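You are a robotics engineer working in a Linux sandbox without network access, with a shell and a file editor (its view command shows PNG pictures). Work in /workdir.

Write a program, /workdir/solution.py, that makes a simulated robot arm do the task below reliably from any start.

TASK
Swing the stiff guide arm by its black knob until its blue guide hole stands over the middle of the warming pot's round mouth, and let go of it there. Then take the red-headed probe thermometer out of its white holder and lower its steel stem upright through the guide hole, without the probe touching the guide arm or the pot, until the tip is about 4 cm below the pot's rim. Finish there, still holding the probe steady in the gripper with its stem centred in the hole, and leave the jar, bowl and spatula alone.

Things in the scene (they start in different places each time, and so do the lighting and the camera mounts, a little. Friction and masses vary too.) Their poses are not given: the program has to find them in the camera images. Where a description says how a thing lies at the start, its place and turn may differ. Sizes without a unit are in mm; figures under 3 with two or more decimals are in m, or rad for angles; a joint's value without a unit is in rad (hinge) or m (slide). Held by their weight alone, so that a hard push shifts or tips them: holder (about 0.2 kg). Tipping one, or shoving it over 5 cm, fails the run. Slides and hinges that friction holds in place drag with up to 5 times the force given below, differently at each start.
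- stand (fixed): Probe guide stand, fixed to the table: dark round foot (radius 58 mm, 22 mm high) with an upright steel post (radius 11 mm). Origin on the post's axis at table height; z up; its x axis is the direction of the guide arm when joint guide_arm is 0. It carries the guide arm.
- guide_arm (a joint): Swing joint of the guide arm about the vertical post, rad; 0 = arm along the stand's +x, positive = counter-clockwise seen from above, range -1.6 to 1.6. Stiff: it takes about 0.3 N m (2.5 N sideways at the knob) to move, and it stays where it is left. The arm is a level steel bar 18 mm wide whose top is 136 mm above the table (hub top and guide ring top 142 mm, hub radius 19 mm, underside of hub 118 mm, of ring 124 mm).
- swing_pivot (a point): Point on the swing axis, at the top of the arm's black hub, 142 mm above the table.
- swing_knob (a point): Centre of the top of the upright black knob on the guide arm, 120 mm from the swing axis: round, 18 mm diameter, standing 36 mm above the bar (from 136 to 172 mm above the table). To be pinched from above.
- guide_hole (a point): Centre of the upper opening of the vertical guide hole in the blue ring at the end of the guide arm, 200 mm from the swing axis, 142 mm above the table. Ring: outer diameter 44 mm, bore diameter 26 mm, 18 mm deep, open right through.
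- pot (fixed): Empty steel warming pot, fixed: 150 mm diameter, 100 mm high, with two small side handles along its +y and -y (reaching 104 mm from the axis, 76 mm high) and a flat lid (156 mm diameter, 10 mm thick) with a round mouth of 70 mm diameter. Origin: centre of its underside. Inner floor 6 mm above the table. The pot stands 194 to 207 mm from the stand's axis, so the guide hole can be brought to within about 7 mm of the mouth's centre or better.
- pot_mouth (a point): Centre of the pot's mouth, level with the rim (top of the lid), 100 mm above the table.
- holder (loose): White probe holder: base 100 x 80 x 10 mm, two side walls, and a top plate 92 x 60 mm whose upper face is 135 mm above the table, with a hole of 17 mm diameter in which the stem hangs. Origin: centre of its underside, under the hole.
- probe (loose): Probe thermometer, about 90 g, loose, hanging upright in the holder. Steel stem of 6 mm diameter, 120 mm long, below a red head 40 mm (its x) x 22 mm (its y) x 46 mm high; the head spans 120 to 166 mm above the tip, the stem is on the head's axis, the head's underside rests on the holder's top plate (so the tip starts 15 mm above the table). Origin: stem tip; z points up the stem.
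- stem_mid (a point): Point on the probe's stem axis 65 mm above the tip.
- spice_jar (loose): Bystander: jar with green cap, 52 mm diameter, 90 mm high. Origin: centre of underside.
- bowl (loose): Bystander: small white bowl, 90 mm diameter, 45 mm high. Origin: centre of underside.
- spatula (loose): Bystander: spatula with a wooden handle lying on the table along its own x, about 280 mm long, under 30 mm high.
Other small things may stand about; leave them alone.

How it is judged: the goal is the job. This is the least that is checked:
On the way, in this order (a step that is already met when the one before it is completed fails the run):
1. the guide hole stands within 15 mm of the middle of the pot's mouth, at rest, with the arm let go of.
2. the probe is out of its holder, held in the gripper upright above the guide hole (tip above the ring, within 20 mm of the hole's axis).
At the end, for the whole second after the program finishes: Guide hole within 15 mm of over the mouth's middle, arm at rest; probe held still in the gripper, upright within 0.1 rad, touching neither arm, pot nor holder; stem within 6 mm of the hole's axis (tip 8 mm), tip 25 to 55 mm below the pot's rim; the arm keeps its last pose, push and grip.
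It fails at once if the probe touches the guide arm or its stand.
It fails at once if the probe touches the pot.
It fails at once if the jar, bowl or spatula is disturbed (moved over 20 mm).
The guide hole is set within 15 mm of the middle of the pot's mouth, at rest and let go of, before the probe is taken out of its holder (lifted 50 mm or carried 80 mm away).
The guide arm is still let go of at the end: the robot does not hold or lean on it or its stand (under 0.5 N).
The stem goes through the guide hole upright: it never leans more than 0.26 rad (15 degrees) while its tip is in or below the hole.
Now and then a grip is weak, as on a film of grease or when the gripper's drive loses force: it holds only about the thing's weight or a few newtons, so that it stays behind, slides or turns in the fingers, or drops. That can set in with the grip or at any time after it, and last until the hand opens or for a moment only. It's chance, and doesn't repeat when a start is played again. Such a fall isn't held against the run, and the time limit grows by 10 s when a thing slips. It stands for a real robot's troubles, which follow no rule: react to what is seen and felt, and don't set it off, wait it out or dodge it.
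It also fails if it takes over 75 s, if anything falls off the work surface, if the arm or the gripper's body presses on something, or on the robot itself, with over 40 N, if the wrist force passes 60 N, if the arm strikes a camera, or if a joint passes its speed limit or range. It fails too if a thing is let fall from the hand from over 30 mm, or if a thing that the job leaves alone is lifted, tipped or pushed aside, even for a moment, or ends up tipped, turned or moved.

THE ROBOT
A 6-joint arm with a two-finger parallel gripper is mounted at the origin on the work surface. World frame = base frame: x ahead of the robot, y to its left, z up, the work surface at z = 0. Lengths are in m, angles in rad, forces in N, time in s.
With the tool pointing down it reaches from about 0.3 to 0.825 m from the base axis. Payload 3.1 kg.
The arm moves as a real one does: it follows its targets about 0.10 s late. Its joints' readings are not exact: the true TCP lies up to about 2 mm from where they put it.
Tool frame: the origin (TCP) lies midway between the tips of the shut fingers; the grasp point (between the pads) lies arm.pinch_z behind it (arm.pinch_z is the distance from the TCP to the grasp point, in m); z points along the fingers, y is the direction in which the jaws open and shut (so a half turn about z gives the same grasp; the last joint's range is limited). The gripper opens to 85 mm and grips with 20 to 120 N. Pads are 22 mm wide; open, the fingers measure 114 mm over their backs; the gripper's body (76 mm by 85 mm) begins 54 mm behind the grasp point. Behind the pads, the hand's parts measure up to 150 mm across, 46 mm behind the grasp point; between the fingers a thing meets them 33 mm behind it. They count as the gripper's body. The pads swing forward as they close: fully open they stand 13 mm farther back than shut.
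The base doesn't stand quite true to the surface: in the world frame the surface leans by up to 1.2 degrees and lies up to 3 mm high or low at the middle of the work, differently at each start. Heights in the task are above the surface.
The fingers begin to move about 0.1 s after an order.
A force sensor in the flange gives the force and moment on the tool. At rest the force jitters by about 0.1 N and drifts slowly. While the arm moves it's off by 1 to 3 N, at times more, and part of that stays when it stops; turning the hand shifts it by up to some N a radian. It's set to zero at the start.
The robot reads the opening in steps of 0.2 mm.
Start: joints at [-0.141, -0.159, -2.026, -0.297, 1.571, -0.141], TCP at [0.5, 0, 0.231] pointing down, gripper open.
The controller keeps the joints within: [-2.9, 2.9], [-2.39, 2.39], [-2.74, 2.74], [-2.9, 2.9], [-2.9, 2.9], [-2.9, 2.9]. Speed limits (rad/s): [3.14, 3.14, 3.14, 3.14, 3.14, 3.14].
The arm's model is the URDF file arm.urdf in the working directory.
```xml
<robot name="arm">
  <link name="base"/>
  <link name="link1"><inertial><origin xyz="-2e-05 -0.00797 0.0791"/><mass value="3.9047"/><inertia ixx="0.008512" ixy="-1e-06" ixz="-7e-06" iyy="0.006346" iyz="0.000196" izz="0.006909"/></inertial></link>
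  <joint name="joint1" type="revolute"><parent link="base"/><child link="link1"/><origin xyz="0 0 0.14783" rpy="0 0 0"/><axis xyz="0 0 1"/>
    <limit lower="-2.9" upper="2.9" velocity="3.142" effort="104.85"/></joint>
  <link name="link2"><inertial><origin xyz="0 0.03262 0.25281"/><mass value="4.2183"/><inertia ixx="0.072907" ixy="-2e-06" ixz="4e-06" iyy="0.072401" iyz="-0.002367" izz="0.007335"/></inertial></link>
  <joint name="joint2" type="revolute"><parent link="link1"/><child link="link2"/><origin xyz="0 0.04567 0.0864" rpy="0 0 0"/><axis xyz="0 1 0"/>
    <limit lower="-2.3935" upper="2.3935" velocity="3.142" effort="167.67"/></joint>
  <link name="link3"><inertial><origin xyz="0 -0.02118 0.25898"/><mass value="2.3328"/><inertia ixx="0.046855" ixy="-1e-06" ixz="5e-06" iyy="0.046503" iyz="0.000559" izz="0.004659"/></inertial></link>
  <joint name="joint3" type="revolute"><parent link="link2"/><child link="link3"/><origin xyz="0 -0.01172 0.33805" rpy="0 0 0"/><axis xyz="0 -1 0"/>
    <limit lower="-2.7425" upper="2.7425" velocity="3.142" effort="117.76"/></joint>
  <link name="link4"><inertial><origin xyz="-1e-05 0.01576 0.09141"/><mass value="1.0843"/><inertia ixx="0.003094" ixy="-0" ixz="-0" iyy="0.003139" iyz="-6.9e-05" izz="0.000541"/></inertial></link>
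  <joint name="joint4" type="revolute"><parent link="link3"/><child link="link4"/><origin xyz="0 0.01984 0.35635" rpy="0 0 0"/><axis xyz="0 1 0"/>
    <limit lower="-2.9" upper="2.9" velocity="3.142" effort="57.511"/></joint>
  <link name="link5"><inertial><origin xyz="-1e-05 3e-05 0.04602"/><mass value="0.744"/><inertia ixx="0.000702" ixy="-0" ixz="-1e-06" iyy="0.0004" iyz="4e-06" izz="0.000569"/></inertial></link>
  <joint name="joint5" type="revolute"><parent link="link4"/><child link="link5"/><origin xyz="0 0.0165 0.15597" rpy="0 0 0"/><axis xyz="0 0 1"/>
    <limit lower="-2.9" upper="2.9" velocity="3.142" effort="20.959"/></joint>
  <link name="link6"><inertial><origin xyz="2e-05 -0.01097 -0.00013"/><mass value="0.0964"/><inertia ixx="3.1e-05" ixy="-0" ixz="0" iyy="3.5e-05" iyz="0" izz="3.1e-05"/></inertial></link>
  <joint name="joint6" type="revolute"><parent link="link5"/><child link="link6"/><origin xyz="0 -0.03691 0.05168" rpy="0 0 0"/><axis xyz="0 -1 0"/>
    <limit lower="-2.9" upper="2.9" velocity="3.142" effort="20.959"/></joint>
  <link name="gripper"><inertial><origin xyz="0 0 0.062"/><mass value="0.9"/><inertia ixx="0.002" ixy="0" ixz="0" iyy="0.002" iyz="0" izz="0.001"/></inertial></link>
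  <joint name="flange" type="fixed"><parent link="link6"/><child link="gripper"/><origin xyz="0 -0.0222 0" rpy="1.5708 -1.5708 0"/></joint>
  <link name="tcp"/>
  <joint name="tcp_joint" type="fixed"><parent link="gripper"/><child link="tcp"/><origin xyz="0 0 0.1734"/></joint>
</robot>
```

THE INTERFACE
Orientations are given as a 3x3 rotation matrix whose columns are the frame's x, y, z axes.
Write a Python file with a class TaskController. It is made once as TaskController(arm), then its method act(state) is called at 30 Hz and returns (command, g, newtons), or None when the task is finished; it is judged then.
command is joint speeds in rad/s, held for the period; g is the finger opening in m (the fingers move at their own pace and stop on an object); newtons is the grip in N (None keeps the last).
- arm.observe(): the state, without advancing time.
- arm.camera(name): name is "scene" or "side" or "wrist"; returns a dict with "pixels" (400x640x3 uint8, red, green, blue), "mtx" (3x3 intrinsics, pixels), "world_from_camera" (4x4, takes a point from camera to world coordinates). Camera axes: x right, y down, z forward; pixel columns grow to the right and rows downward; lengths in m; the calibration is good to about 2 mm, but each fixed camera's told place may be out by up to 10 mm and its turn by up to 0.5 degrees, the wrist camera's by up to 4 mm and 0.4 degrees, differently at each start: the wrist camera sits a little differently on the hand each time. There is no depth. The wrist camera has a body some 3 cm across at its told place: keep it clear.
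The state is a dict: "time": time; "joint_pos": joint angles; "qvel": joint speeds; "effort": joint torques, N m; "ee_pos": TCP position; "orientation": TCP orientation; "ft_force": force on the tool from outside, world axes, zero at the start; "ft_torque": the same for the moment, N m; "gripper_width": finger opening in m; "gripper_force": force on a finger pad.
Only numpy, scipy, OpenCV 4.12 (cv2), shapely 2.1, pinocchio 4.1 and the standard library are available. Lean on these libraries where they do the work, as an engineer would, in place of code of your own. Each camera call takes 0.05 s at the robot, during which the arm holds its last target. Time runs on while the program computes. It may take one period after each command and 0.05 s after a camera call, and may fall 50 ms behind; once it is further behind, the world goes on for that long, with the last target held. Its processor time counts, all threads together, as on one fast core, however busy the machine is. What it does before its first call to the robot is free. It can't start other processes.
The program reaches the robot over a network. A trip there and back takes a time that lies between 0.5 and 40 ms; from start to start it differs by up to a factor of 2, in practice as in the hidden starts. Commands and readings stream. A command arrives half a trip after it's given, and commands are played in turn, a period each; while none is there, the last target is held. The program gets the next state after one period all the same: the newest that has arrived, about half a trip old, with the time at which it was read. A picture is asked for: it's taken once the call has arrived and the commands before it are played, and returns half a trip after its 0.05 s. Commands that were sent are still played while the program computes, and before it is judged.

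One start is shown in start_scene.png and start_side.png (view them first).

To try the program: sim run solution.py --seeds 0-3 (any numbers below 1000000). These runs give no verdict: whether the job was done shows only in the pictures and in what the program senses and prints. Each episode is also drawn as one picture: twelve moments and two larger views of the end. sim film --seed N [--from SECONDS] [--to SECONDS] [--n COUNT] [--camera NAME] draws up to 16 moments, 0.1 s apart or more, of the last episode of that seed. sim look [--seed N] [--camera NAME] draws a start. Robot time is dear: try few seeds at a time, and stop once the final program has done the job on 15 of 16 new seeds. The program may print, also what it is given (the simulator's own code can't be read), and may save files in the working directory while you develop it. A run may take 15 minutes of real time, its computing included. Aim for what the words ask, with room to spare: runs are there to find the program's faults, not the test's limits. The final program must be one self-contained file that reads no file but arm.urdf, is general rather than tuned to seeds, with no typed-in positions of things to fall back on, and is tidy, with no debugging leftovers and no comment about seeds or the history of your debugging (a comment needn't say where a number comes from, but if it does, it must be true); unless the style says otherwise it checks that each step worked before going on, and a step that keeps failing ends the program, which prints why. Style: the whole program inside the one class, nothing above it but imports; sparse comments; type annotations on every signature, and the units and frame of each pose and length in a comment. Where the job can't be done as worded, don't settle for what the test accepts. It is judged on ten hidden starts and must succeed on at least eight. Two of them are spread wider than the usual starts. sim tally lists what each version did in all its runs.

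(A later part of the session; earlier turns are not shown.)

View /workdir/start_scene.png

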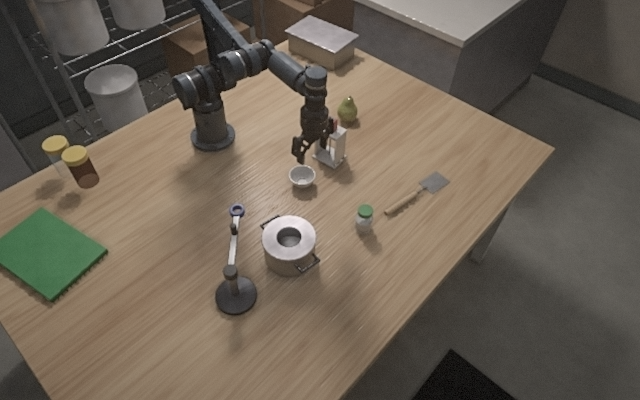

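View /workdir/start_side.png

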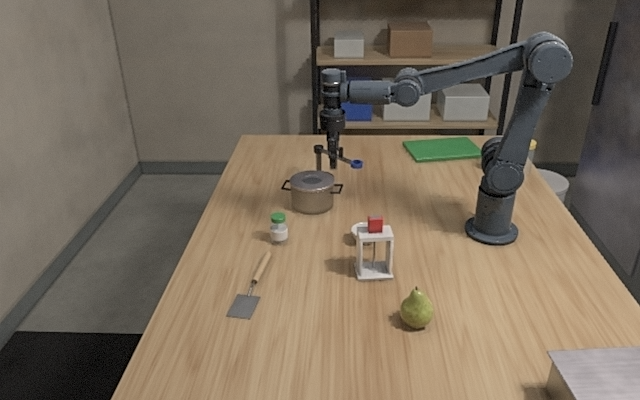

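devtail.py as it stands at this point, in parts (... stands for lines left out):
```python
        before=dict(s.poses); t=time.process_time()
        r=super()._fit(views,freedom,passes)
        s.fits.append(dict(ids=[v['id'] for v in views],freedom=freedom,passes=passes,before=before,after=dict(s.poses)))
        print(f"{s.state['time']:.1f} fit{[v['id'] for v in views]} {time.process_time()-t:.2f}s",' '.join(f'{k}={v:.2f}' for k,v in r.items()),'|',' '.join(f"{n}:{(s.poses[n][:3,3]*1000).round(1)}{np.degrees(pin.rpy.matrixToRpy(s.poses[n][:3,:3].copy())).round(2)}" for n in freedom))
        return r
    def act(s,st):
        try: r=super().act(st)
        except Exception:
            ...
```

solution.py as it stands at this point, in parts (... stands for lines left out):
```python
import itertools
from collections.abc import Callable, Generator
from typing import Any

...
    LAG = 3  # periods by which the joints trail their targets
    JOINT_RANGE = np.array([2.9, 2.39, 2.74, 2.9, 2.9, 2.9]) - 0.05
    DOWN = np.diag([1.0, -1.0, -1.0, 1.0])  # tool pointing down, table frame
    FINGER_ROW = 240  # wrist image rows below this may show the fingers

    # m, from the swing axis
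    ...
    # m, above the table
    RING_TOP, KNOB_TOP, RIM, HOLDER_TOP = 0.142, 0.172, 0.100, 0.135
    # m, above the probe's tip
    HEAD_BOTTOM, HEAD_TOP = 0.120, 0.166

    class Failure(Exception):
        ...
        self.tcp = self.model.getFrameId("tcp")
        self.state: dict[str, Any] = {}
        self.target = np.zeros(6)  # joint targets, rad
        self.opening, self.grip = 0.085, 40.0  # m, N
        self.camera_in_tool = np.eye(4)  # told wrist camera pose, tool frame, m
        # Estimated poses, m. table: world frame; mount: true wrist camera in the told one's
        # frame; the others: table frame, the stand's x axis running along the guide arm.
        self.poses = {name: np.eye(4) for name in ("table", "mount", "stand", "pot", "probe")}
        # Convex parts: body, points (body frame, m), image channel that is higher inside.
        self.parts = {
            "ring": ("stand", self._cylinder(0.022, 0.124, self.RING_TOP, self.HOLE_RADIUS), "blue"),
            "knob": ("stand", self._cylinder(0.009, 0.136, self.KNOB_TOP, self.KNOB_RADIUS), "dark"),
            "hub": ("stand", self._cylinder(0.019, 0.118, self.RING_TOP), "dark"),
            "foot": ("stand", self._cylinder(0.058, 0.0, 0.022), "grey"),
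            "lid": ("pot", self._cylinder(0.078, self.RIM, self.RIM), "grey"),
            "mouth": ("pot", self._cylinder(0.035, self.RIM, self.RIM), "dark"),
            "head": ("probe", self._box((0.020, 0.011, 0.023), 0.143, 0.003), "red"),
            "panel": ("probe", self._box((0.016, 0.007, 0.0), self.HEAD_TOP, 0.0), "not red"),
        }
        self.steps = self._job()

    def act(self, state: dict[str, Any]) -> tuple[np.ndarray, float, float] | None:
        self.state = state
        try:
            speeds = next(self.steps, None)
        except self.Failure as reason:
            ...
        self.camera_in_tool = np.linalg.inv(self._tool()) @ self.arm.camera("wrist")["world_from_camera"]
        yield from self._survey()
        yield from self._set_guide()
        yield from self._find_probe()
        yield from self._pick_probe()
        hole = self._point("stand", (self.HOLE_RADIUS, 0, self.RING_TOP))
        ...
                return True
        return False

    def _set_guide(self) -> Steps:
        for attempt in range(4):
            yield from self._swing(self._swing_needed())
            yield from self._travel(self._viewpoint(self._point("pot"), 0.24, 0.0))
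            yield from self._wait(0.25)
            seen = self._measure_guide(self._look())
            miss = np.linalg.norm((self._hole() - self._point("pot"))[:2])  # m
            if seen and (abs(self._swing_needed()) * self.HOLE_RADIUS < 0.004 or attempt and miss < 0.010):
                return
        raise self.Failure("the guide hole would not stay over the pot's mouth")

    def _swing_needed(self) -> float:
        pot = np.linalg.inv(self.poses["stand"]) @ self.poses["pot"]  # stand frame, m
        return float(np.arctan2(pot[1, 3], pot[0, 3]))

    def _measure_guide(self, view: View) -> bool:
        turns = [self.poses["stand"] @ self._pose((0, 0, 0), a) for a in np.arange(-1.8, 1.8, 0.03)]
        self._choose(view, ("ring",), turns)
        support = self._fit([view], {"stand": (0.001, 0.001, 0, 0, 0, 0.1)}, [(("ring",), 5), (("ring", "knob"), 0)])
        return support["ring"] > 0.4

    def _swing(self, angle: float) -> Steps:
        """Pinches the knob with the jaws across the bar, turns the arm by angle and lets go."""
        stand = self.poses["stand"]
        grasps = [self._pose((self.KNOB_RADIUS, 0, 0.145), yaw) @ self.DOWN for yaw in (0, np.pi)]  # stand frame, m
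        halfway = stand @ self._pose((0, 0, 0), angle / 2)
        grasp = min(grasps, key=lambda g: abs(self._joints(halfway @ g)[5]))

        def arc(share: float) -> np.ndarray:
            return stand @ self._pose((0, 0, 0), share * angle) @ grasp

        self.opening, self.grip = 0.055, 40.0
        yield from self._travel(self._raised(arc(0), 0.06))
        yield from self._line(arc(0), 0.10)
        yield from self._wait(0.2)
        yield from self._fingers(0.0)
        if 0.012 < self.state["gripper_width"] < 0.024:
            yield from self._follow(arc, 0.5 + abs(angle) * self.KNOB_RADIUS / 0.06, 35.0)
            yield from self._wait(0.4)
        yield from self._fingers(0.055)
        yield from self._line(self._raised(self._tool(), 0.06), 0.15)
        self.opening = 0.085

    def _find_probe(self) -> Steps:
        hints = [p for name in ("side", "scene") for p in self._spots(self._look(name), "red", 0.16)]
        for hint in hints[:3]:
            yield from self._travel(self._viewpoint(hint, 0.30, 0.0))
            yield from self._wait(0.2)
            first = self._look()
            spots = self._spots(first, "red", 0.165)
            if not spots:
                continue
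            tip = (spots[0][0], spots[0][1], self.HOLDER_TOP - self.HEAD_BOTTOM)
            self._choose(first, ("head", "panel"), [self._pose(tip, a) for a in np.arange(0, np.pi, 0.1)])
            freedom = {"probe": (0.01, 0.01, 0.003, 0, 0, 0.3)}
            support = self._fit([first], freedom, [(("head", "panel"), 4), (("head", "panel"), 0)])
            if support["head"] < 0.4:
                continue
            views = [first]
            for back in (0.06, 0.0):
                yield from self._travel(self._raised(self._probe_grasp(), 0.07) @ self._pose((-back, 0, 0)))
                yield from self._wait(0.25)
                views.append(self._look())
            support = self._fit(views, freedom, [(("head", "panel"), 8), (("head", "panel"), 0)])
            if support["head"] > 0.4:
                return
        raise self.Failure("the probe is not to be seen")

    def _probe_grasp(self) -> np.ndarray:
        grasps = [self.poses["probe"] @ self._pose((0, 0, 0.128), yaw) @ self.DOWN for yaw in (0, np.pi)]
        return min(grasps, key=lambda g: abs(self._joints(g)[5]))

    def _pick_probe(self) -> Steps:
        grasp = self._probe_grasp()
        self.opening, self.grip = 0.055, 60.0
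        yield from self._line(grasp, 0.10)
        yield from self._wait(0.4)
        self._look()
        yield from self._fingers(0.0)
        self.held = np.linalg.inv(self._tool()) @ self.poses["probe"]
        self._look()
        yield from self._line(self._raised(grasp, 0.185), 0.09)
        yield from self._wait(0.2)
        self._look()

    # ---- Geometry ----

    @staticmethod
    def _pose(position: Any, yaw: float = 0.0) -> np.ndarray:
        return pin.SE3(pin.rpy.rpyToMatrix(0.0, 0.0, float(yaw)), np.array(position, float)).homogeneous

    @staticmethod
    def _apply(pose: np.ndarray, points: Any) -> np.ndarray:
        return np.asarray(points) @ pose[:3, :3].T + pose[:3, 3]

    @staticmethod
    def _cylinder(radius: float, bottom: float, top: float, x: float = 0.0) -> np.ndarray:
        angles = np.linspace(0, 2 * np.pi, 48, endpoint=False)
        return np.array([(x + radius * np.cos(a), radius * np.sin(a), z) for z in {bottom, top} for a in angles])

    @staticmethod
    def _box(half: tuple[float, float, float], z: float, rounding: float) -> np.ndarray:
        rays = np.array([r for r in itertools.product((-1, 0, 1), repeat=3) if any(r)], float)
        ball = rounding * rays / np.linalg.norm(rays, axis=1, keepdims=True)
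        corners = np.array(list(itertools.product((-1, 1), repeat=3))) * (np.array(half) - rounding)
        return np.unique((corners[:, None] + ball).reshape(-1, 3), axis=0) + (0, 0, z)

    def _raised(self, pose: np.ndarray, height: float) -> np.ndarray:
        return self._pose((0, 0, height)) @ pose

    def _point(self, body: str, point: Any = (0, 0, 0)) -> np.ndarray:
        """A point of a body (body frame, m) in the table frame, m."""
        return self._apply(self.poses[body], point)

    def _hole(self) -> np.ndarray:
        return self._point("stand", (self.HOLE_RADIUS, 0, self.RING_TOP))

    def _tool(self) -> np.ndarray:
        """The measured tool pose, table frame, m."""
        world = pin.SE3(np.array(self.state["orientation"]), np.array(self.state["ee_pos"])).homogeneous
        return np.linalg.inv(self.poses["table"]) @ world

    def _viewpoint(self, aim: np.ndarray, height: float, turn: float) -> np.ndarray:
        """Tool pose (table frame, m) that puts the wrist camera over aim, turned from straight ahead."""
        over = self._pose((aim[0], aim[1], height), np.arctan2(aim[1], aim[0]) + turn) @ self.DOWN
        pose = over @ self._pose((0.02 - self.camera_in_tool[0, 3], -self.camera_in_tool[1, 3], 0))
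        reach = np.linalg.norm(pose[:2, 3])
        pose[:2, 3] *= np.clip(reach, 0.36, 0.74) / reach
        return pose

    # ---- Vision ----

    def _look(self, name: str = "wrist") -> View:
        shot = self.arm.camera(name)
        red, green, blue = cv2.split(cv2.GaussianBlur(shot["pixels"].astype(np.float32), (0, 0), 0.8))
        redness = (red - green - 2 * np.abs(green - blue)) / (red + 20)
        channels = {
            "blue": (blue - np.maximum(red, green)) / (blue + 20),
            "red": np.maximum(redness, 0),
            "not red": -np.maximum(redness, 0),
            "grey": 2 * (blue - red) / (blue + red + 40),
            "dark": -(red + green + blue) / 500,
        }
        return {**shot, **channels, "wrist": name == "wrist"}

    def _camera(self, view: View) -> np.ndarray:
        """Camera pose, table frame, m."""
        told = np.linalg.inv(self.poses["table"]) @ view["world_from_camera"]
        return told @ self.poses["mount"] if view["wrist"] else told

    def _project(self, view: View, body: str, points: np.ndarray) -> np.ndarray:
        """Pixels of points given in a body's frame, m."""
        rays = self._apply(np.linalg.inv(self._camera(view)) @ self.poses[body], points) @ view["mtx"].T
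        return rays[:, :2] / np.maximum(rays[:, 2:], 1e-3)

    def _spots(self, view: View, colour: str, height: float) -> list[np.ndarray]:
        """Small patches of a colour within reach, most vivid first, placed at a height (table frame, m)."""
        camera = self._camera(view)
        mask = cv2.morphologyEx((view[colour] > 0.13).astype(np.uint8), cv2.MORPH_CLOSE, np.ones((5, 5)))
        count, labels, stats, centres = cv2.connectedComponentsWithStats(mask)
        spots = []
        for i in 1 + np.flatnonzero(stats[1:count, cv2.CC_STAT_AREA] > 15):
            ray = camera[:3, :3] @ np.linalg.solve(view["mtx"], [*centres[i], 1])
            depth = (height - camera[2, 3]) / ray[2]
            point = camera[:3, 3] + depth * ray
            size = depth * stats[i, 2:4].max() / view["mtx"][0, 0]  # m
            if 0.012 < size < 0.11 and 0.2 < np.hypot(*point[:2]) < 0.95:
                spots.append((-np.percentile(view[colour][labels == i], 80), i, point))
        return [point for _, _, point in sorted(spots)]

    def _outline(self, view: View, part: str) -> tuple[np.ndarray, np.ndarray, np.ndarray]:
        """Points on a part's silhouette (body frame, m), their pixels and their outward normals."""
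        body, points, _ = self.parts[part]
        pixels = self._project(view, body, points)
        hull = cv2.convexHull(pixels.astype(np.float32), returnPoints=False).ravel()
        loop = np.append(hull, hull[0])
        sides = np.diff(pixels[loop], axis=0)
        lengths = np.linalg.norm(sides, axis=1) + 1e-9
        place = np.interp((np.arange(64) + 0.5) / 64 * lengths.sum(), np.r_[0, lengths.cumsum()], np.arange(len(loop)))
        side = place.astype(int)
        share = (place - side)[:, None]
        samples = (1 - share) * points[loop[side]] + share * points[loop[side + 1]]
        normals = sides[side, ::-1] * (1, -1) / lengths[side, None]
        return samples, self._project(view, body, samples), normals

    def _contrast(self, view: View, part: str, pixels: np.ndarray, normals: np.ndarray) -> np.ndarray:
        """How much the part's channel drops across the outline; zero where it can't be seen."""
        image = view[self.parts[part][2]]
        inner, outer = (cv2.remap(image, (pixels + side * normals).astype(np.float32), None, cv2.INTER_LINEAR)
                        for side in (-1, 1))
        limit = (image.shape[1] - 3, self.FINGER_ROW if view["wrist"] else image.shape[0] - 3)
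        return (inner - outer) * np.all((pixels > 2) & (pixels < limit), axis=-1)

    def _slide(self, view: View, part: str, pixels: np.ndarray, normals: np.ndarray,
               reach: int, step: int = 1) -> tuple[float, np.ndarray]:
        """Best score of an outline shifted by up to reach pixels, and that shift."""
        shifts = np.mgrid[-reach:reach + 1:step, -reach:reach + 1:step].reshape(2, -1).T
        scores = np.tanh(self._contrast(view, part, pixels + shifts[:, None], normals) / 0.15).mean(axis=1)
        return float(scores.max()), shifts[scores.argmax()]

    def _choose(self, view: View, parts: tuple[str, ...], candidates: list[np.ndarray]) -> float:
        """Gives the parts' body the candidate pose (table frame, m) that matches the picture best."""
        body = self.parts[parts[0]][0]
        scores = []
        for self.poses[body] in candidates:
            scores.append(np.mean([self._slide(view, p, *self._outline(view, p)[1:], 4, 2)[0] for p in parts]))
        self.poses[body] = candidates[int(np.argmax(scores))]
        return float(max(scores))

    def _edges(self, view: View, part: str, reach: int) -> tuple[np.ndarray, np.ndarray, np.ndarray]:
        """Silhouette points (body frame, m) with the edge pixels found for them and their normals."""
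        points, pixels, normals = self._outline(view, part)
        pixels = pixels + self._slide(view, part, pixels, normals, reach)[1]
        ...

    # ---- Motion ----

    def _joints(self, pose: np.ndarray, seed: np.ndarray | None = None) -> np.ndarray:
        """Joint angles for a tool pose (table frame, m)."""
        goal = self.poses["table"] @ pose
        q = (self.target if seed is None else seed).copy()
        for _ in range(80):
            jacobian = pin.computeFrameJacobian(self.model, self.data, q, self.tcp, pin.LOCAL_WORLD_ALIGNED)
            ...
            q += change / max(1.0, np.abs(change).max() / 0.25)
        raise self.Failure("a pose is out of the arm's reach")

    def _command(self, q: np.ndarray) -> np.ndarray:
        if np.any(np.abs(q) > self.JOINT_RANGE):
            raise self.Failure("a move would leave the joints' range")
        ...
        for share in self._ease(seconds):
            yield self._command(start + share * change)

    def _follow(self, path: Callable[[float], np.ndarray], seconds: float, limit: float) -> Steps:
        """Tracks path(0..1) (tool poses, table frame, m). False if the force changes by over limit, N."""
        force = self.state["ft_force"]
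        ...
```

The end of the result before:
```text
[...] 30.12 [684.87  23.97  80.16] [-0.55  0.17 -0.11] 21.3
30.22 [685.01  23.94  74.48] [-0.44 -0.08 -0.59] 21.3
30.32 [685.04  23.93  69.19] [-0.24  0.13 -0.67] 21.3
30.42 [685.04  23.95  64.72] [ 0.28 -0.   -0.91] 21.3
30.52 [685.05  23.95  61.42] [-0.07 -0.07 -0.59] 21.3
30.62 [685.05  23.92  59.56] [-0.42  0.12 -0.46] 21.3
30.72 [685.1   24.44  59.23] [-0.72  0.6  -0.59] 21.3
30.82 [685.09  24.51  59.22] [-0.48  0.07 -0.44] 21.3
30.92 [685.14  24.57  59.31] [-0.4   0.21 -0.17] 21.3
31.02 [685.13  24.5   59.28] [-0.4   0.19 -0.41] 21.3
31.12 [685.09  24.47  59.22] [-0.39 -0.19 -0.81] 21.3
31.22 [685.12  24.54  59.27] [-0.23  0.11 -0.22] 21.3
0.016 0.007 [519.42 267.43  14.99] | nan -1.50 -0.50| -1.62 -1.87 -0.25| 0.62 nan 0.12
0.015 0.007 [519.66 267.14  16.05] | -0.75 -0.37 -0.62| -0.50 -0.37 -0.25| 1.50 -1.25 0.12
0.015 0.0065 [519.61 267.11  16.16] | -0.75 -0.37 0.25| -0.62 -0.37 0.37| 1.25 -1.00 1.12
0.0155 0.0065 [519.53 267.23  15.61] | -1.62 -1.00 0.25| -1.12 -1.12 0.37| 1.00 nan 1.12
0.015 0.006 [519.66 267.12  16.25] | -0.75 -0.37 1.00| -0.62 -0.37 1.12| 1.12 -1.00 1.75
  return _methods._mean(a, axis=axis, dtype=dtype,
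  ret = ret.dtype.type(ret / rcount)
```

```bash
cd /workdir; cat > edit1.py <<'E'
import re
s=open('solution.py').read()
def rep(a,b,n=1):
    global s
    assert s.count(a)>=1,a
    s=s.replace(a,b)
def block(a,b,new):
    global s
    i=s.index(a); j=s.index(b,i); s=s[:i]+new+s[j:]
block('        self.parts = {','        self.steps','''        self.parts = {
            "ring": ("stand", self._cylinder(0.022, self.RING_TOP, self.RING_TOP, self.HOLE_RADIUS), "blue"),
            "knob": ("stand", self._cylinder(0.009, 0.136, self.KNOB_TOP, self.KNOB_RADIUS), "dark"),
            "hub": ("stand", self._cylinder(0.019, self.RING_TOP, self.RING_TOP), "dark"),
            "foot": ("stand", self._cylinder(0.058, 0.018, 0.022), "grey"),
            "lid": ("pot", self._cylinder(0.078, self.RIM, self.RIM), "grey"),
            "mouth": ("pot", self._cylinder(0.035, self.RIM, self.RIM), "dark"),
            "head": ("probe", self._box((0.020, 0.011, 0.023), self.HEAD_MIDDLE, 0.003), "red"),
            "panel": ("probe", self._box((0.015, 0.007, 0.0), self.HEAD_TOP, 0.0), "not red"),
            "stem": ("probe", self._cylinder(0.003, 0.002, 0.070), "dark"),
        }
        self.rest: np.ndarray | None = None  # the probe's pose in its holder, table frame, m
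        self.held = np.eye(4)  # the probe's pose, tool frame, m
        self.mark = np.eye(4)  # the same judged by its head alone, for noticing slips
''')
rep('HEAD_BOTTOM, HEAD_TOP = 0.120, 0.166','HEAD_BOTTOM, HEAD_MIDDLE, HEAD_TOP = 0.120, 0.143, 0.166\n    # m, height of the probe\'s tip above the table\n    TIP_CARRIED, TIP_FINAL = 0.200, RIM - 0.040')
rep('''        self.opening, self.grip = 0.085''','''        self.plan = deque(maxlen=self.LAG)  # the latest targets without trim, rad
        self.opening, self.grip = 0.085''')
rep('from collections.abc','from collections import deque\nfrom collections.abc')
block('        yield from self._find_probe()','    def _set_guide','''        for _ in range(4):
            yield from self._find_probe()
            if (yield from self._pick_probe()) and (yield from self._thread_probe()):
                return
            yield from self._give_up_grip()
        raise self.Failure("the probe keeps slipping in the gripper")

    def _survey(self) -> Steps:
        """Finds the stand and the pot, and calibrates the wrist camera and the table on them."""
        scene = self._look("scene")
        aim = self._middle() if self._detect_guide(scene) else self._tool()[:3, 3]  # table frame, m
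        for turn in (0.0, 1.4, -1.4):
            yield from self._travel(self._viewpoint(aim, 0.47, turn))
            yield from self._wait(0.7)
            # At rest the joints creep onto their targets, which shows where those are.
            self.target = self.state["joint_pos"].copy()
            views = [self._look()]
            if self._detect_guide(views[0]):
                break
            aim = next(iter(self._spots(views[0], "blue", self.RING_TOP)), aim)
        else:
            raise self.Failure("the guide arm and the pot are not to be seen")
        for turn in (1.4, -1.4):
            yield from self._travel(self._viewpoint(self._middle(), 0.36, turn))
            yield from self._wait(0.3)
            views.append(self._look())
        freedom = {
            "mount": (0.0025, 0.0025, 0.0015, 0.004, 0.004, 0.004),
            "table": (0, 0, 0.01, 0.006, 0.006, 0),
            "stand": (0.02, 0.02, 0, 0, 0, 0.1),
            "pot": (0.02, 0.02, 0, 0, 0, 0),
        }
        support = self._fit(views, freedom, [(self.LARGE, 10), (self.LARGE + ("knob", "hub"), 0)])
        if not self._guide_seen(support):
            raise self.Failure("the views of the stand and the pot disagree")

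    def _middle(self) -> np.ndarray:
        return (self._hole() + self._point("stand") + 2 * self._point("pot")) / 4

    @staticmethod
    def _guide_seen(support: dict[str, float]) -> bool:
        return min(support["ring"], support["foot"], support["lid"], support["mouth"]) > 0.3

    def _detect_guide(self, view: View) -> bool:
        """Starts from a blue spot and searches round it for the stand, then round that for the pot."""
        turns = [self._pose((0, 0, 0), angle) for angle in np.radians(np.arange(0, 360, 3))]
        back, ahead = self._pose((-self.HOLE_RADIUS, 0, 0)), self._pose((self.HOLE_RADIUS, 0, 0))
        for ring in self._spots(view, "blue", self.RING_TOP - 0.005)[:3]:
            self._choose(view, ("foot", "knob"), [self._pose((*ring[:2], 0)) @ turn @ back for turn in turns])
            self._choose(view, ("lid", "mouth"), [self.poses["stand"] @ turn @ ahead for turn in turns])
            freedom = {"stand": (0.02, 0.02, 0, 0, 0, 0.1), "pot": (0.02, 0.02, 0, 0, 0, 0)}
            if view["wrist"]:
                freedom["table"] = (0, 0, 0.005, 0, 0, 0)
            if self._guide_seen(self._fit([view], freedom, [(self.LARGE, 6)])):
                return True
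        return False

''')
rep('''    FINGER_ROW = 240''','''    LARGE = ("ring", "foot", "lid", "mouth")  # parts that can be found from afar
    FINGER_ROW = 240''')
block('    def _set_guide','    # ---- Geometry','''    def _set_guide(self) -> Steps:
        for attempt in range(4):
            yield from self._swing(self._swing_needed())
            yield from self._measure_guide()
            if abs(self._swing_needed()) * self.HOLE_RADIUS < 0.003 or (attempt and self._guide_miss() < 0.010):
                return
        raise self.Failure("the guide hole would not come over the pot's mouth")

    def _swing_needed(self) -> float:
        pot = np.linalg.inv(self.poses["stand"]) @ self.poses["pot"]  # stand frame, m
        return float(np.arctan2(pot[1, 3], pot[0, 3]))

    def _guide_miss(self) -> float:
        """Level distance from the guide hole to the middle of the mouth, m."""
        return float(np.linalg.norm((self._hole() - self._point("pot"))[:2]))

    def _measure_guide(self) -> Steps:
        stand = self.poses["stand"]
        for aim, height in ((self._point("pot"), 0.24), (self._middle(), 0.42)):
            yield from self._travel(self._viewpoint(aim, height, 0.0))
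            yield from self._wait(0.3)
            view = self._look()
            self._choose(view, ("ring",), [stand @ self._pose((0, 0, 0), a) for a in np.arange(-3.2, 3.2, 0.03)])
            freedom = {"stand": (0.0005, 0.0005, 0, 0, 0, 0.1)}
            if self._fit([view], freedom, [(("ring",), 5), (("ring", "hub"), 0)])["ring"] > 0.6:
                return
        raise self.Failure("the guide ring is not to be seen after the swing")

    def _swing(self, angle: float) -> Steps:
        """Pinches the knob with the jaws across the bar, turns the arm by angle and lets go."""
        stand = self.poses["stand"]
        # Tool poses, stand frame, m
        grasps = [self._pose((self.KNOB_RADIUS, 0, 0.146), yaw) @ self.DOWN for yaw in (0, np.pi)]
        halfway = stand @ self._pose((0, 0, 0), angle / 2)
        grasp = min(grasps, key=lambda pose: abs(self._joints(halfway @ pose)[5]))

        def arc(share: float) -> np.ndarray:
            return stand @ self._pose((0, 0, 0), share * angle) @ grasp

        self.opening, self.grip = 0.055, 30.0
        yield from self._travel(self._raised(arc(0), 0.06))
        yield from self._wait(0.2)
        if (yield from self._line(arc(0), 0.10)):
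            yield from self._wait(0.2)
            yield from self._fingers(0.0)
            if 0.012 < self.state["gripper_width"] < 0.024:
                yield from self._follow(arc, 0.6 + abs(angle) * self.KNOB_RADIUS / 0.06, 35.0, yielding=True)
                yield from self._wait(0.3)
        yield from self._fingers(0.055)
        yield from self._line(self._raised(self._tool(), 0.06), 0.15)
        self.opening = 0.085

    def _find_probe(self) -> Steps:
        """Finds the probe from above and leaves the open hand over it."""
        hints = [spot for name in ("side", "scene") for spot in self._spots(self._look(name), "red", 0.16)[:1]]
        sweep = [self._pose((0, 0, 0), yaw)[:3, 0] * 0.55 for yaw in (0.0, 0.7, -0.7)]  # table frame, m
        for aim, height in [(hint, 0.30) for hint in hints] + [(point, 0.47) for point in sweep]:
            yield from self._travel(self._viewpoint(aim, height, 0.0))
            yield from self._wait(0.25)
            view = self._look()
            for spot in self._spots(view, "red", 0.17)[:2]:
                if (yield from self._measure_standing(view, spot)):
                    return
        raise self.Failure("the probe is not to be seen")

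    def _measure_standing(self, view: View, spot: np.ndarray) -> Steps:
        parts = ("head", "panel")
        tip = (*spot[:2], self.HOLDER_TOP - self.HEAD_BOTTOM)  # table frame, m
        self._choose(view, parts, [self._pose(tip, yaw) for yaw in np.arange(0, np.pi, 0.1)])
        freedom = {"probe": (0.01, 0.01, 0.004, 0, 0, 0.3)}
        if min(self._fit([view], freedom, [(parts, 4), (parts, 0)]).values()) < 0.35:
            return False
        views = [view]
        for back in (0.06, 0.0):
            yield from self._travel(self._raised(self._probe_grasp(), 0.07) @ self._pose((-back, 0, 0)))
            yield from self._wait(0.3)
            views.append({**self._look(), "rows": 300})
        return min(self._fit(views, freedom, [(parts, 10), (parts, 0)]).values()) > 0.35

    def _probe_grasp(self) -> np.ndarray:
        """Tool pose (table frame, m) with the pads on the head's broad faces."""
        grasps = [self.poses["probe"] @ self._pose((0, 0, 0.128), yaw) @ self.DOWN for yaw in (0, np.pi)]
        return min(grasps, key=lambda pose: abs(self._joints(pose)[5]))

    def _pick_probe(self) -> Steps:
        """Grips the head and draws the stem out. False if the grip is unsound."""
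        probe = self.poses["probe"]
        if self.rest is None:
            self.rest = probe
        self.opening, self.grip = 0.055, 60.0
        if not (yield from self._line(self._probe_grasp(), 0.10)):
            return False
        yield from self._wait(0.3)
        yield from self._fingers(0.0)
        self.held = np.linalg.inv(self._tool()) @ probe
        if not self._gripping():
            return False
        self.mark = self._fit_held(self._look(), self.held, ("head", "panel"), 8)
        in_guide = np.linalg.norm(probe[:2, 3] - self._hole()[:2]) < 0.02
        axis = self._hole() if in_guide else probe[:3, 3]  # table frame, m
        for height, speed in ((probe[2, 3] + 0.025, 0.06), (self.TIP_CARRIED, 0.11)):
            yield from self._line(self._holding(axis, height), speed)
            if not self._grip_sound(self._look()):
                return False
        return (yield from self._measure_stem())

    def _measure_stem(self) -> Steps:
        """Measures where the held stem's tip is, against the holder's white plate."""
        above = self._holding(self.rest[:3, 3], self.TIP_CARRIED)
        if np.linalg.norm((above - self._tool())[:3, 3]) > 0.006:
            yield from self._travel(above)
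            yield from self._wait(0.3)
        view = self._look()
        if not self._grip_sound(view):
            return False
        self.held = self._fit_held(view, self.held, ("head", "panel", "stem"), 5)
        return True

    def _thread_probe(self) -> Steps:
        """Lowers the stem through the guide hole in stages. False if the grip turns unsound."""
        yield from self._travel(self._holding(self._hole(), self.TIP_CARRIED), 0.8)
        yield from self._wait(0.3)
        for height in (self.RING_TOP + 0.020, self.RING_TOP - 0.035, self.TIP_FINAL):
            view = self._look()
            if not self._grip_sound(view):
                return False
            if height > self.TIP_FINAL:
                ring = self._fit([view], {"stand": (0.002, 0.002, 0, 0, 0, 0.01)}, [(("ring",), 6), (("ring",), 0)])
                if ring["ring"] < 0.4 or self._guide_miss() > 0.013:
                    raise self.Failure("the guide ring is no longer seen over the pot's mouth")
            if not (yield from self._line(self._holding(self._hole(), height), 0.055, 6.0)):
                return False
            yield from self._centre(height)
        return self._grip_sound(self._look())

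    def _centre(self, height: float) -> Steps:
        """Waits for the tip to settle on the guide hole's axis at a height (table frame, m)."""
        goal = np.array([*self._hole()[:2], height])
        for _ in range(4):
            yield from self._wait(0.3)
            error = goal - (self._tool() @ self.held)[:3, 3]
            if np.linalg.norm(error[:2]) < 0.001:
                return
        if np.linalg.norm(error[:2]) > 0.004:
            raise self.Failure("the arm does not settle over the guide hole")

    def _give_up_grip(self) -> Steps:
        """Puts the probe back in its holder if it is still in the hand, and draws the open hand away."""
        if self.state["gripper_width"] < 0.03 and self._gripping(0.0):
            yield from self._put_back()
        yield from self._fingers(0.055)
        yield from self._line(self._raised(self._tool(), max(0.02, 0.24 - self._tool()[2, 3])), 0.15)
        self.opening = 0.085

    def _put_back(self) -> Steps:
        hole, bottom = self.rest[:3, 3], self.rest[2, 3] + 0.001  # table frame, m
        for _ in range(4):
            self._refind_held(self._look())
            tip = (self._tool() @ self.held)[:3, 3]  # table frame, m
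            if not self._gripping(0.0):
                return
            if np.linalg.norm((tip - hole)[:2]) > 0.015 or tip[2] > self.HOLDER_TOP - 0.005:
                yield from self._line(self._raised(self._tool(), max(0.0, self.TIP_CARRIED - tip[2])), 0.11)
                if not (yield from self._measure_stem()):
                    continue
                yield from self._line(self._holding(hole, self.HOLDER_TOP + 0.01), 0.10)
                yield from self._wait(0.3)
            yield from self._line(self._holding(hole, bottom), 0.08, 6.0)
            if (self._tool() @ self.held)[2, 3] < bottom + 0.02:
                return
            yield from self._line(self._holding(hole, self.TIP_CARRIED), 0.10)
        raise self.Failure("the slipping probe would not go back into its holder")

    # ---- The probe in the hand ----

    def _holding(self, axis: np.ndarray, height: float) -> np.ndarray:
        """Tool pose that holds the stem upright with its tip at axis's x, y and at height (table frame, m)."""
        probe = self._tool() @ self.held
        yaw = np.arctan2(probe[1, 0], probe[0, 0])
        return self._pose((*axis[:2], height), yaw) @ np.linalg.inv(self.held)

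    def _gripping(self, share: float = 0.5) -> bool:
        """Whether the head is between the pads, squeezed with at least this share of the grip."""
        return 0.017 < self.state["gripper_width"] < 0.027 and self.state["gripper_force"] >= share * self.grip

    def _fit_held(self, view: View, guess: np.ndarray, parts: tuple[str, ...], reach: int) -> np.ndarray:
        """The probe's pose (tool frame, m) that fits a wrist view, starting from a guess."""
        tool = self._tool_in(view)
        self.poses["probe"] = tool @ guess
        freedom = {"probe": (0.008, 0.002, 0.004, 0.012, 0.05, 0.02)}
        self._fit([{**view, "rows": 390}], freedom, [(parts, reach), (parts, 0)])
        return np.linalg.inv(tool) @ self.poses["probe"]

    def _grip_sound(self, view: View) -> bool:
        if not self._gripping():
            return False
        moved = np.linalg.inv(self.mark) @ self._fit_held(view, self.mark, ("head", "panel"), 12)  # probe frame, m
        head = self._apply(moved, (0, 0, self.HEAD_TOP)) - (0, 0, self.HEAD_TOP)
        return abs(moved[0, 3]) < 0.003 and np.linalg.norm(head) < 0.0025

    def _refind_held(self, view: View) -> None:
        """Finds the probe again after it has slid or turned between the pads."""
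        tool, parts = self._tool_in(view), ("head", "panel")
        head = self._pose((0, 0, self.HEAD_MIDDLE))
        slips = [head @ pin.SE3(pin.exp3(np.array([0, pitch, 0])), np.array([x, 0, z])).homogeneous @ np.linalg.inv(head)
                 for x in np.arange(-0.009, 0.01, 0.003) for z in np.arange(-0.033, 0.01, 0.003)
                 for pitch in np.arange(-0.3, 0.31, 0.075)]
        self._choose({**view, "rows": 390}, parts, [tool @ self.mark @ slip for slip in slips])
        self.held = self.mark = self._fit_held(view, np.linalg.inv(tool) @ self.poses["probe"], parts, 4)

''')
rep('''    def _viewpoint(''','''    def _tool_in(self, view: View) -> np.ndarray:
        """The tool pose when a wrist view was taken, table frame, m."""
        return np.linalg.inv(self.poses["table"]) @ view["world_from_camera"] @ np.linalg.inv(self.camera_in_tool)

    def _viewpoint(''')
rep('"grey": 2 * (blue - red) / (blue + red + 40),','"grey": (blue - red) / 150,')
rep('''        return {**shot, **channels, "wrist": name == "wrist"}''','''        wrist = name == "wrist"
        return {**shot, **channels, "wrist": wrist, "rows": self.FINGER_ROW if wrist else len(red) - 3}''')
rep('''limit = (image.shape[1] - 3, self.FINGER_ROW if view["wrist"] else image.shape[0] - 3)''','''limit = (image.shape[1] - 3, view["rows"])''')
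block('    def _command(','    def _ease','''    def _command(self, q: np.ndarray, trim: np.ndarray | float = 0.0) -> np.ndarray:
        if np.any(np.abs(q) > self.JOINT_RANGE):
            raise self.Failure("a move would leave the joints' range")
        self.plan.append(q)
        speeds = np.clip((q + trim - self.target) / self.DT, -2.6, 2.6)
        self.target = self.target + speeds * self.DT
        return speeds

    def _wait(self, seconds: float) -> Steps:
        for _ in range(round(seconds / self.DT)):
            yield self._command(self.target)

''')
block('    def _follow(','    def _line','''    def _follow(self, path: Callable[[float], np.ndarray], seconds: float, limit: float,
                yielding: bool = False) -> Steps:
        """Tracks path(0..1) (tool poses, table frame, m). False if the force changes by over limit, N.

        In free air a trim makes up for the joints' friction; when yielding, the tool instead
        gives way to forces along its x and z.
        """
        force = self.state["ft_force"]
        offset = self.target - self._joints(path(0.0))  # rad
        trim, give = np.zeros(6), np.zeros(3)  # rad; tool frame, m
        for share in [*self._ease(seconds), *[1.0] * self.LAG]:
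            push = self.state["orientation"].T @ (self.state["ft_force"] - force)  # tool frame, N
            if np.linalg.norm(push) > limit:
                yield self._command(self.state["joint_pos"])
                return False
            if yielding:
                give = np.clip(give + 0.0008 * self.DT * (push - np.clip(push, -2, 2)) * (1, 0, 1), -0.006, 0.006)
            else:
                trim = np.clip(trim + 0.12 * (self.plan[0] - self.state["joint_pos"]), -0.012, 0.012)
            yield self._command(self._joints(path(share) @ self._pose(give)) + (1 - share) * offset, trim)
        yield self._command(self.plan[-1])
        return True

''')
rep('''    def _joints(self, pose: np.ndarray, seed: np.ndarray | None = None)''','''    def _joints(self, pose: np.ndarray)''')
rep('(self.target if seed is None else seed).copy()','self.target.copy()')
open('solution.py','w').write(s)

s=open('devtail.py').read()
rep('''    def act(s,st):''','''    def _grip_sound(s,view):
        r=super()._grip_sound(view)
        m=np.linalg.inv(s.mark)@np.linalg.inv(s._tool_in(view))@s.poses['probe']
        tip=(s._tool()@s.held)[:3,3]
        print(f"{s.state['time']:.1f} sound[{view['id']}]",r,'tip',(m[:3,3]*1e3).round(1),'head',((s._apply(m,(0,0,.166))-(0,0,.166))*1e3).round(1),'w %.1f F %.0f'%(s.state['gripper_width']*1e3,s.state['gripper_force']),'held',(s.held[:3,3]*1e3).round(1),'tip-hole',((tip-s._hole())*1e3).round(1))
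        return r
    def _swing(s,a):
        n=len(s.log); yield from super()._swing(a); L=np.array(s.log[n:]); L=L[L[:,20]>1]
        if len(L): print('swing',round(np.degrees(a),1),'Fmax',abs(L[:,16:19]-L[0,16:19]).max(0).round(1),'grip',L[:,20].min().round(),np.median(L[:,20]).round())
    def _measure_guide(s):
        yield from super()._measure_guide(); print('miss %.1f tangential %.1f'%(s._guide_miss()*1e3,s._swing_needed()*200))
    def _give_up_grip(s):
        print('GIVE UP GRIP',s.state['time']); yield from super()._give_up_grip()
    def act(s,st):''')
rep('''        print(f"{s.state['time']:.1f} fit''','''        if not(len(views)==1 and views[0]['rows']==390 and len(r)==2 and min(r.values())>.5): print(f"{s.state['time']:.1f} fit''')
rep(''' {time.process_time()-t:.2f}s"''','"')
open('devtail.py','w').write(s)
E
python3 edit1.py; cat solution.py devtail.py > dev.py; sim run dev.py --seeds 9,1,2
```

```text
seed 9: ran (31.66 s, 0.11 s of it while the program computed)
  peaks (forces smoothed over 0.04 s; joint_speed as a share of its limit): {'wrist_N': 24.96, 'joint_speed': 0.71}
  printed:
    0.0 fit[0] ring=1.00 foot=0.91 lid=0.95 mouth=1.00 | stand:[ 544.6 -300.5    0. ][  0.    -0.   168.24] pot:[ 477.2 -104.6    0. ][  0.  -0. 114.]
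    1.8 fit[1] ring=1.00 foot=0.94 lid=0.97 mouth=1.00 | stand:[ 549.  -309.2    0. ][  0.    -0.   168.56] pot:[ 485.9 -115.8    0. ][  0.  -0. 111.] table:[ 0.   0.  -3.9][ 0. -0.  0.]
    6.0 fit[1, 2, 3] ring=1.00 foot=0.83 lid=0.92 mouth=1.00 knob=0.78 hub=0.57 | mount:[-3.2  1.3  0.3][-0.19 -0.    0.03] table:[0. 0. 5.][0.27 0.69 0.  ] stand:[ 546.4 -305.2    0. ][  0.    -0.   168.29] pot:[ 482.9 -111.7    0. ][  0.  -0. 111.]
    swing -60.1 Fmax [16.4 10.7 17.6] grip 5.0 33.0
    15.1 fit[4] ring=0.78 hub=0.28 | stand:[ 546.3 -304.7    0. ][  0.    -0.   108.27]
    miss 3.1 tangential -0.2
    16.6 fit[7] head=0.53 panel=0.98 | probe:[533.7 192.8  12. ][  0.    -0.   123.72]
    19.0 fit[7, 8, 9] head=0.80 panel=0.97 | probe:[534.  193.4  13. ][  0.    -0.   123.84]
    21.0 fit[10] head=0.88 panel=0.44 | probe:[534.9 192.4  12.5][  0.16   0.82 123.72]
    21.8 fit[11] head=0.88 panel=0.44 | probe:[535.  192.4  38.8][  0.12   0.92 124.04]
    21.8 sound[11] True tip [-0.3 -0.1  0. ] head [ 0.  -0.1  0. ] w 21.3 F 60 held [  1.    0.1 126.6] tip-hole [  50.2  308.3 -102.6]
    23.8 fit[12] head=0.73 panel=0.47 | probe:[535.8 190.8 201.6][  0.11   1.   123.81]
    23.8 sound[12] True tip [-0.8 -0.5  0.3] head [-0.2 -0.3  0.3] w 21.3 F 60 held [  1.    0.1 126.6] tip-hole [ 50.4 306.8  59.8]
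    23.8 fit[13] head=0.86 panel=0.41 | probe:[535.6 191.1 201.5][  0.09   0.94 123.69]
    23.8 sound[13] True tip [-0.4 -0.4  0.1] head [-0.1 -0.2  0.1] w 21.3 F 60 held [  1.    0.1 126.6] tip-hole [ 50.4 306.8  59.8]
    23.8 fit[13] head=0.80 panel=0.42 stem=0.80 | probe:[534.3 192.3 201.1][  0.21   0.39 123.8 ]
    25.4 sound[14] True tip [ 0.  -0.1 -0.3] head [ 0.2 -0.2 -0.3] w 21.3 F 60 held [  0.9  -0.2 127.5] tip-hole [ 0.6 -1.7 58.1]
    25.4 fit[14] ring=0.75 | stand:[ 545.9 -304.     0. ][  0.    -0.   108.32]
    26.9 sound[15] True tip [-0.  -0.1 -0.3] head [ 0.2 -0.2 -0.3] w 21.3 F 60 held [  0.9  -0.2 127.5] tip-hole [ 0.2  0.7 18.5]
    26.9 fit[15] ring=0.84 | stand:[ 546.4 -303.8    0. ][  0.    -0.   108.19]
    28.7 sound[16] True tip [ 2.2 -0.3 -0.9] head [ 0.6 -0.3 -0.9] w 21.3 F 60 held [  0.9  -0.2 127.5] tip-hole [ -0.2  -0.3 -36.4]
    30.3 sound[17] True tip [-0.7 -0.4  0.1] head [-0.  -0.2  0. ] w 21.3 F 60 held [  0.9  -0.2 127.5] tip-hole [  0.1   0.4 -83.1]
    saved 70269 t 30.2917
seed 1: ran (72.85 s, 2.73 s of it while the program computed)
  peaks (forces smoothed over 0.04 s; joint_speed as a share of its limit): {'wrist_N': 14.81, 'joint_speed': 0.7}
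  printed:
    1.8 fit[1] ring=0.00 foot=0.00 lid=0.00 mouth=0.00 | stand:[ 228.  -705.3    0. ][  0.  -0. 174.] pot:[ 269.6 -509.6    0. ][ 0. -0. 78.] table:[0. 0. 0.][ 0. -0.  0.]
    1.8 fit[1] ring=0.95 foot=0.59 lid=1.00 mouth=1.00 | stand:[ 611.1 -276.9    0. ][  0.    -0.   148.74] pot:[583.2 -83.8   0. ][ 0. -0. 99.] table:[ 0.  0. -6.][ 0. -0.  0.]
    6.0 fit[1, 2, 3] ring=0.98 foot=0.76 lid=0.99 mouth=1.00 knob=0.81 hub=0.76 | mount:[ 0.2 -0.3  0.2][0.03 0.18 0.32] table:[0.  0.  5.2][0.46 0.87 0.  ] stand:[ 609.2 -280.1    0. ][  0.    -0.   148.25] pot:[581.7 -85.9   0. ][ 0. -0. 99.]
    swing -50.2 Fmax [ 9.7  8.3 13.8] grip 33.0 34.0
    14.6 fit[4] ring=0.92 hub=0.47 | stand:[ 609.2 -279.8    0. ][ 0.   -0.   98.75]
    miss 4.8 tangential -2.4
    16.0 fit[7] head=1.00 panel=0.84 | probe:[582.  251.8  10.4][ 0.   -0.   20.74]
    17.9 fit[7, 8, 9] head=0.96 panel=0.91 | probe:[581.8 252.   12.4][ 0.   -0.   20.71]
    20.7 sound[11] True tip [-0.4 -0.5 -0.1] head [-0.1  0.  -0.1] w 21.3 F 59 held [  0.2  -0.7 126.7] tip-hole [   2.8  335.3 -102.5]
    22.6 fit[12] head=0.45 panel=0.98 | probe:[576.7 250.4 200.7][-0.48  1.01 20.07]
    22.6 sound[12] False tip [-4.8 -0.4 -1.1] head [-0.9  0.2 -1.1] w 21.3 F 59 held [  0.2  -0.7 126.7] tip-hole [  2.6 334.5  60.1]
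    GIVE UP GRIP 22.6083
    22.6 fit[13] head=0.41 panel=1.00 | probe:[563.4 246.3 199.2][-0.28  5.29 20.79]
    24.2 fit[14] head=0.34 panel=1.00 | probe:[585.5 253.3 199.3][ 0.08 -0.96 20.65]
    24.2 sound[14] False tip [3.5 0.2 0.8] head [ 0.4 -0.1  0.7] w 21.3 F 59 held [-18.7  -1.4 129.7] tip-hole [  3.6 334.   56.4]
    24.2 fit[15] head=0.39 panel=1.00 | probe:[585.8 253.2 199. ][-0.02 -1.15 20.76]
    25.1 fit[16] head=0.36 panel=0.98 | probe:[586.  253.7 200.3][ 0.09 -1.3  20.77]
    25.1 sound[16] True tip [0.8 0.1 0.9] head [ 0.4 -0.1  0.9] w 21.3 F 59 held [-14.9  -1.5 129.8] tip-hole [  6.6 335.5  57.4]
    25.1 fit[16] head=0.39 panel=1.00 stem=0.50 | probe:[589.2 255.4 201. ][ 0.29 -2.44 20.61]
    28.1 fit[17] head=0.38 panel=1.00 | probe:[578.3 249.9 203. ][-0.32  0.96 20.58]
    28.8 fit[18] head=0.34 panel=0.98 | probe:[579.2 250.  199.4][-0.33  0.85 20.54]
    28.8 sound[18] True tip [ 1.9 -0.2  1. ] head [ 0.5 -0.1  1. ] w 21.3 F 59 held [-14.1  -1.4 129.4] tip-hole [ -1.3 331.8  56.5]
    28.8 fit[18] head=0.50 panel=1.00 stem=0.64 | probe:[583.5 252.1 199.2][-0.18 -0.76 20.3 ]
    31.9 fit[19] head=0.41 panel=1.00 | probe:[577.1 250.1 203.4][-0.23  1.51 20.65]
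    32.6 fit[20] head=0.36 panel=1.00 | probe:[577.8 250.1 200.2][-0.27  1.38 20.54]
    32.6 sound[20] True tip [ 1.2 -0.2  0.2] head [ 0.1 -0.   0.2] w 21.3 F 59 held [-12.1  -1.1 128.6] tip-hole [ -2.  332.1  58.2]
    32.6 fit[20] head=0.48 panel=0.86 stem=0.64 | probe:[582.5 252.2 200.4][-0.14 -0.26 20.43]
    38.6 fit[23] head=1.00 panel=0.94 | probe:[585.6 253.8  10.7][ 0.  -0.  18.3]
    40.5 fit[23, 24, 25] head=0.93 panel=0.94 | probe:[585.2 254.   12.3][ 0.  -0.  18.3]
    43.3 sound[27] True tip [-0.4 -0.4 -0.3] head [-0.2  0.1 -0.3] w 21.3 F 60 held [  0.3  -0.4 126.6] tip-hole [   6.3  337.  -102.5]
    45.2 sound[28] False tip [-4.1 -0.2 -1.2] head [-0.9  0.2 -1.2] w 21.3 F 60 held [  0.3  -0.4 126.6] tip-hole [  6.  336.4  60.2]
    GIVE UP GRIP 45.2
    46.0 sound[30] True tip [ 1.4 -0.3  0.6] head [ 0.4 -0.1  0.6] w 21.3 F 60 held [-11.3  -0.5 129.4] tip-hole [ -5.7 332.4  55.1]
    46.0 fit[30] head=0.47 panel=0.92 stem=0.70 | probe:[579.3 252.7 198.2][-0.37  1.14 17.9 ]
    51.9 fit[33] head=1.00 panel=0.94 | probe:[585.2 253.5  10.5][ 0.   -0.   17.76]
    53.8 fit[33, 34, 35] head=0.96 panel=0.98 | probe:[585.  253.7  12.4][ 0.   -0.   17.58]
    56.6 sound[37] True tip [-0.2 -0.5 -0.4] head [-0.2  0.1 -0.4] w 21.3 F 60 held [  0.2  -0.5 126.7] tip-hole [   6.1  336.7 -102.5]
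    58.5 fit[38] head=0.48 panel=0.94 | probe:[580.8 252.  201. ][-0.63  0.81 16.88]
    58.5 sound[38] False tip [-3.7 -0.4 -1.1] head [-0.8  0.2 -1.1] w 21.3 F 60 held [  0.2  -0.5 126.7] tip-hole [  5.9 335.8  60.2]
    GIVE UP GRIP 58.525
    58.5 fit[39] head=0.33 panel=0.98 | probe:[563.9 248.1 199.5][-0.27  6.13 17.63]
    60.1 fit[40] head=0.39 panel=0.98 | probe:[586.3 253.5 198.8][ 0.1  -1.26 17.62]
    60.1 sound[40] False tip [4.5 0.3 0.7] head [ 0.4 -0.2  0.7] w 21.3 F 60 held [-21.3  -1.5 129.5] tip-hole [  3.3 334.1  56.1]
    60.1 fit[41] head=0.41 panel=1.00 | probe:[586.3 253.4 198.8][ 0.04 -1.34 17.65]
    60.9 fit[42] head=0.39 panel=1.00 | probe:[587.  253.9 199.6][ 0.13 -1.76 17.62]
    60.9 sound[42] True tip [1.7 0.1 0.5] head [ 0.3 -0.1  0.5] w 21.3 F 60 held [-16.8  -1.6 129.6] tip-hole [  6.8 335.4  57.1]
    60.9 fit[42] head=0.44 panel=1.00 stem=0.52 | probe:[589.9 255.6 200.1][ 0.42 -2.81 17.45]
    63.9 fit[43] head=0.36 panel=1.00 | probe:[577.8 251.  203.2][-0.06  1.04 17.5 ]
    64.7 fit[44] head=0.33 panel=0.98 | probe:[578.7 251.  199.6][-0.08  0.94 17.4 ]
    64.7 sound[44] True tip [ 1.7 -0.3  0.9] head [ 0.5 -0.2  0.9] w 21.3 F 60 held [-15.7  -2.4 129.7] tip-hole [ -1.7 332.9  56.9]
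    64.7 fit[44] head=0.34 panel=0.97 stem=0.58 | probe:[582.6 252.2 200.5][-0.04 -0.27 17.32]
    67.7 fit[45] head=0.39 panel=1.00 | probe:[575.9 251.  202.4][ 0.11  1.51 17.55]
    68.5 fit[46] head=0.38 panel=1.00 | probe:[575.4 250.7 198.5][ 0.13  1.76 17.52]
    68.5 sound[46] True tip [ 0.6 -0.1  0.6] head [ 0.3 -0.1  0.6] w 21.3 F 60 held [-15.6  -2.7 129.6] tip-hole [ -3.9 332.8  56. ]
    68.5 fit[46] head=0.42 panel=1.00 stem=0.55 | probe:[579.7 251.8 199.1][ 0.06  0.42 17.33]
    Stopped: the slipping probe would not go back into its holder
    saved 86668 t 71.5417
seed 2: ran (16.87 s, 0.19 s of it while the program computed)
  peaks (forces smoothed over 0.04 s; joint_speed as a share of its limit): {'wrist_N': 12.72, 'joint_speed': 0.7}
  printed:
    0.0 fit[0] ring=1.00 foot=0.89 lid=0.94 mouth=1.00 | stand:[ 577.7 -249.3    0. ][  0.  -0. 127.] pot:[580.2 -47.6   0. ][ 0. -0. 84.]
    2.0 fit[1] ring=0.00 foot=0.02 lid=0.02 mouth=0.11 | stand:[ 174.  -502.5    0. ][   0.      0.   -114.02] pot:[ 282.4 -677.2    0. ][  0.   0. -60.] table:[ 0.   0.  -0.1][ 0. -0.  0.]
    2.0 fit[1] ring=1.00 foot=0.78 lid=1.00 mouth=1.00 | stand:[ 572.4 -255.9    0. ][  0.   -0.  127.5] pot:[580.9 -57.6   0. ][ 0. -0. 87.] table:[ 0.   0.  -8.1][ 0. -0.  0.]
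    6.2 fit[1, 2, 3] ring=1.00 foot=0.81 lid=0.97 mouth=1.00 knob=0.68 hub=0.60 | mount:[-2.6 -1.3 -0.1][ 0.01 -0.04 -0.  ] table:[ 0.   0.  -6.1][ 1.07 -0.01 -0.  ] stand:[ 572.6 -252.7    0. ][  0.    -0.   126.83] pot:[582.8 -53.4   0. ][ 0. -0. 87.]
    swing -39.8 Fmax [11.   7.   7.5] grip 3.0 34.0
    14.4 fit[4] ring=0.58 hub=0.55 | stand:[ 572.4 -252.9    0. ][ 0.   -0.   88.08]
    15.5 fit[5] ring=0.58 hub=0.73 | stand:[ 572.5 -252.7    0. ][ 0.  -0.  88.3]
    Stopped: the guide ring is not to be seen after the swing
    saved 89219 t 15.5167
seed 1 drawn, picture: /workdir/pics/film_9_1.png
seed 2 drawn, picture: /workdir/pics/film_9_2.png
seed 9 drawn, picture: /workdir/pics/film_9_9.png
3 run
```

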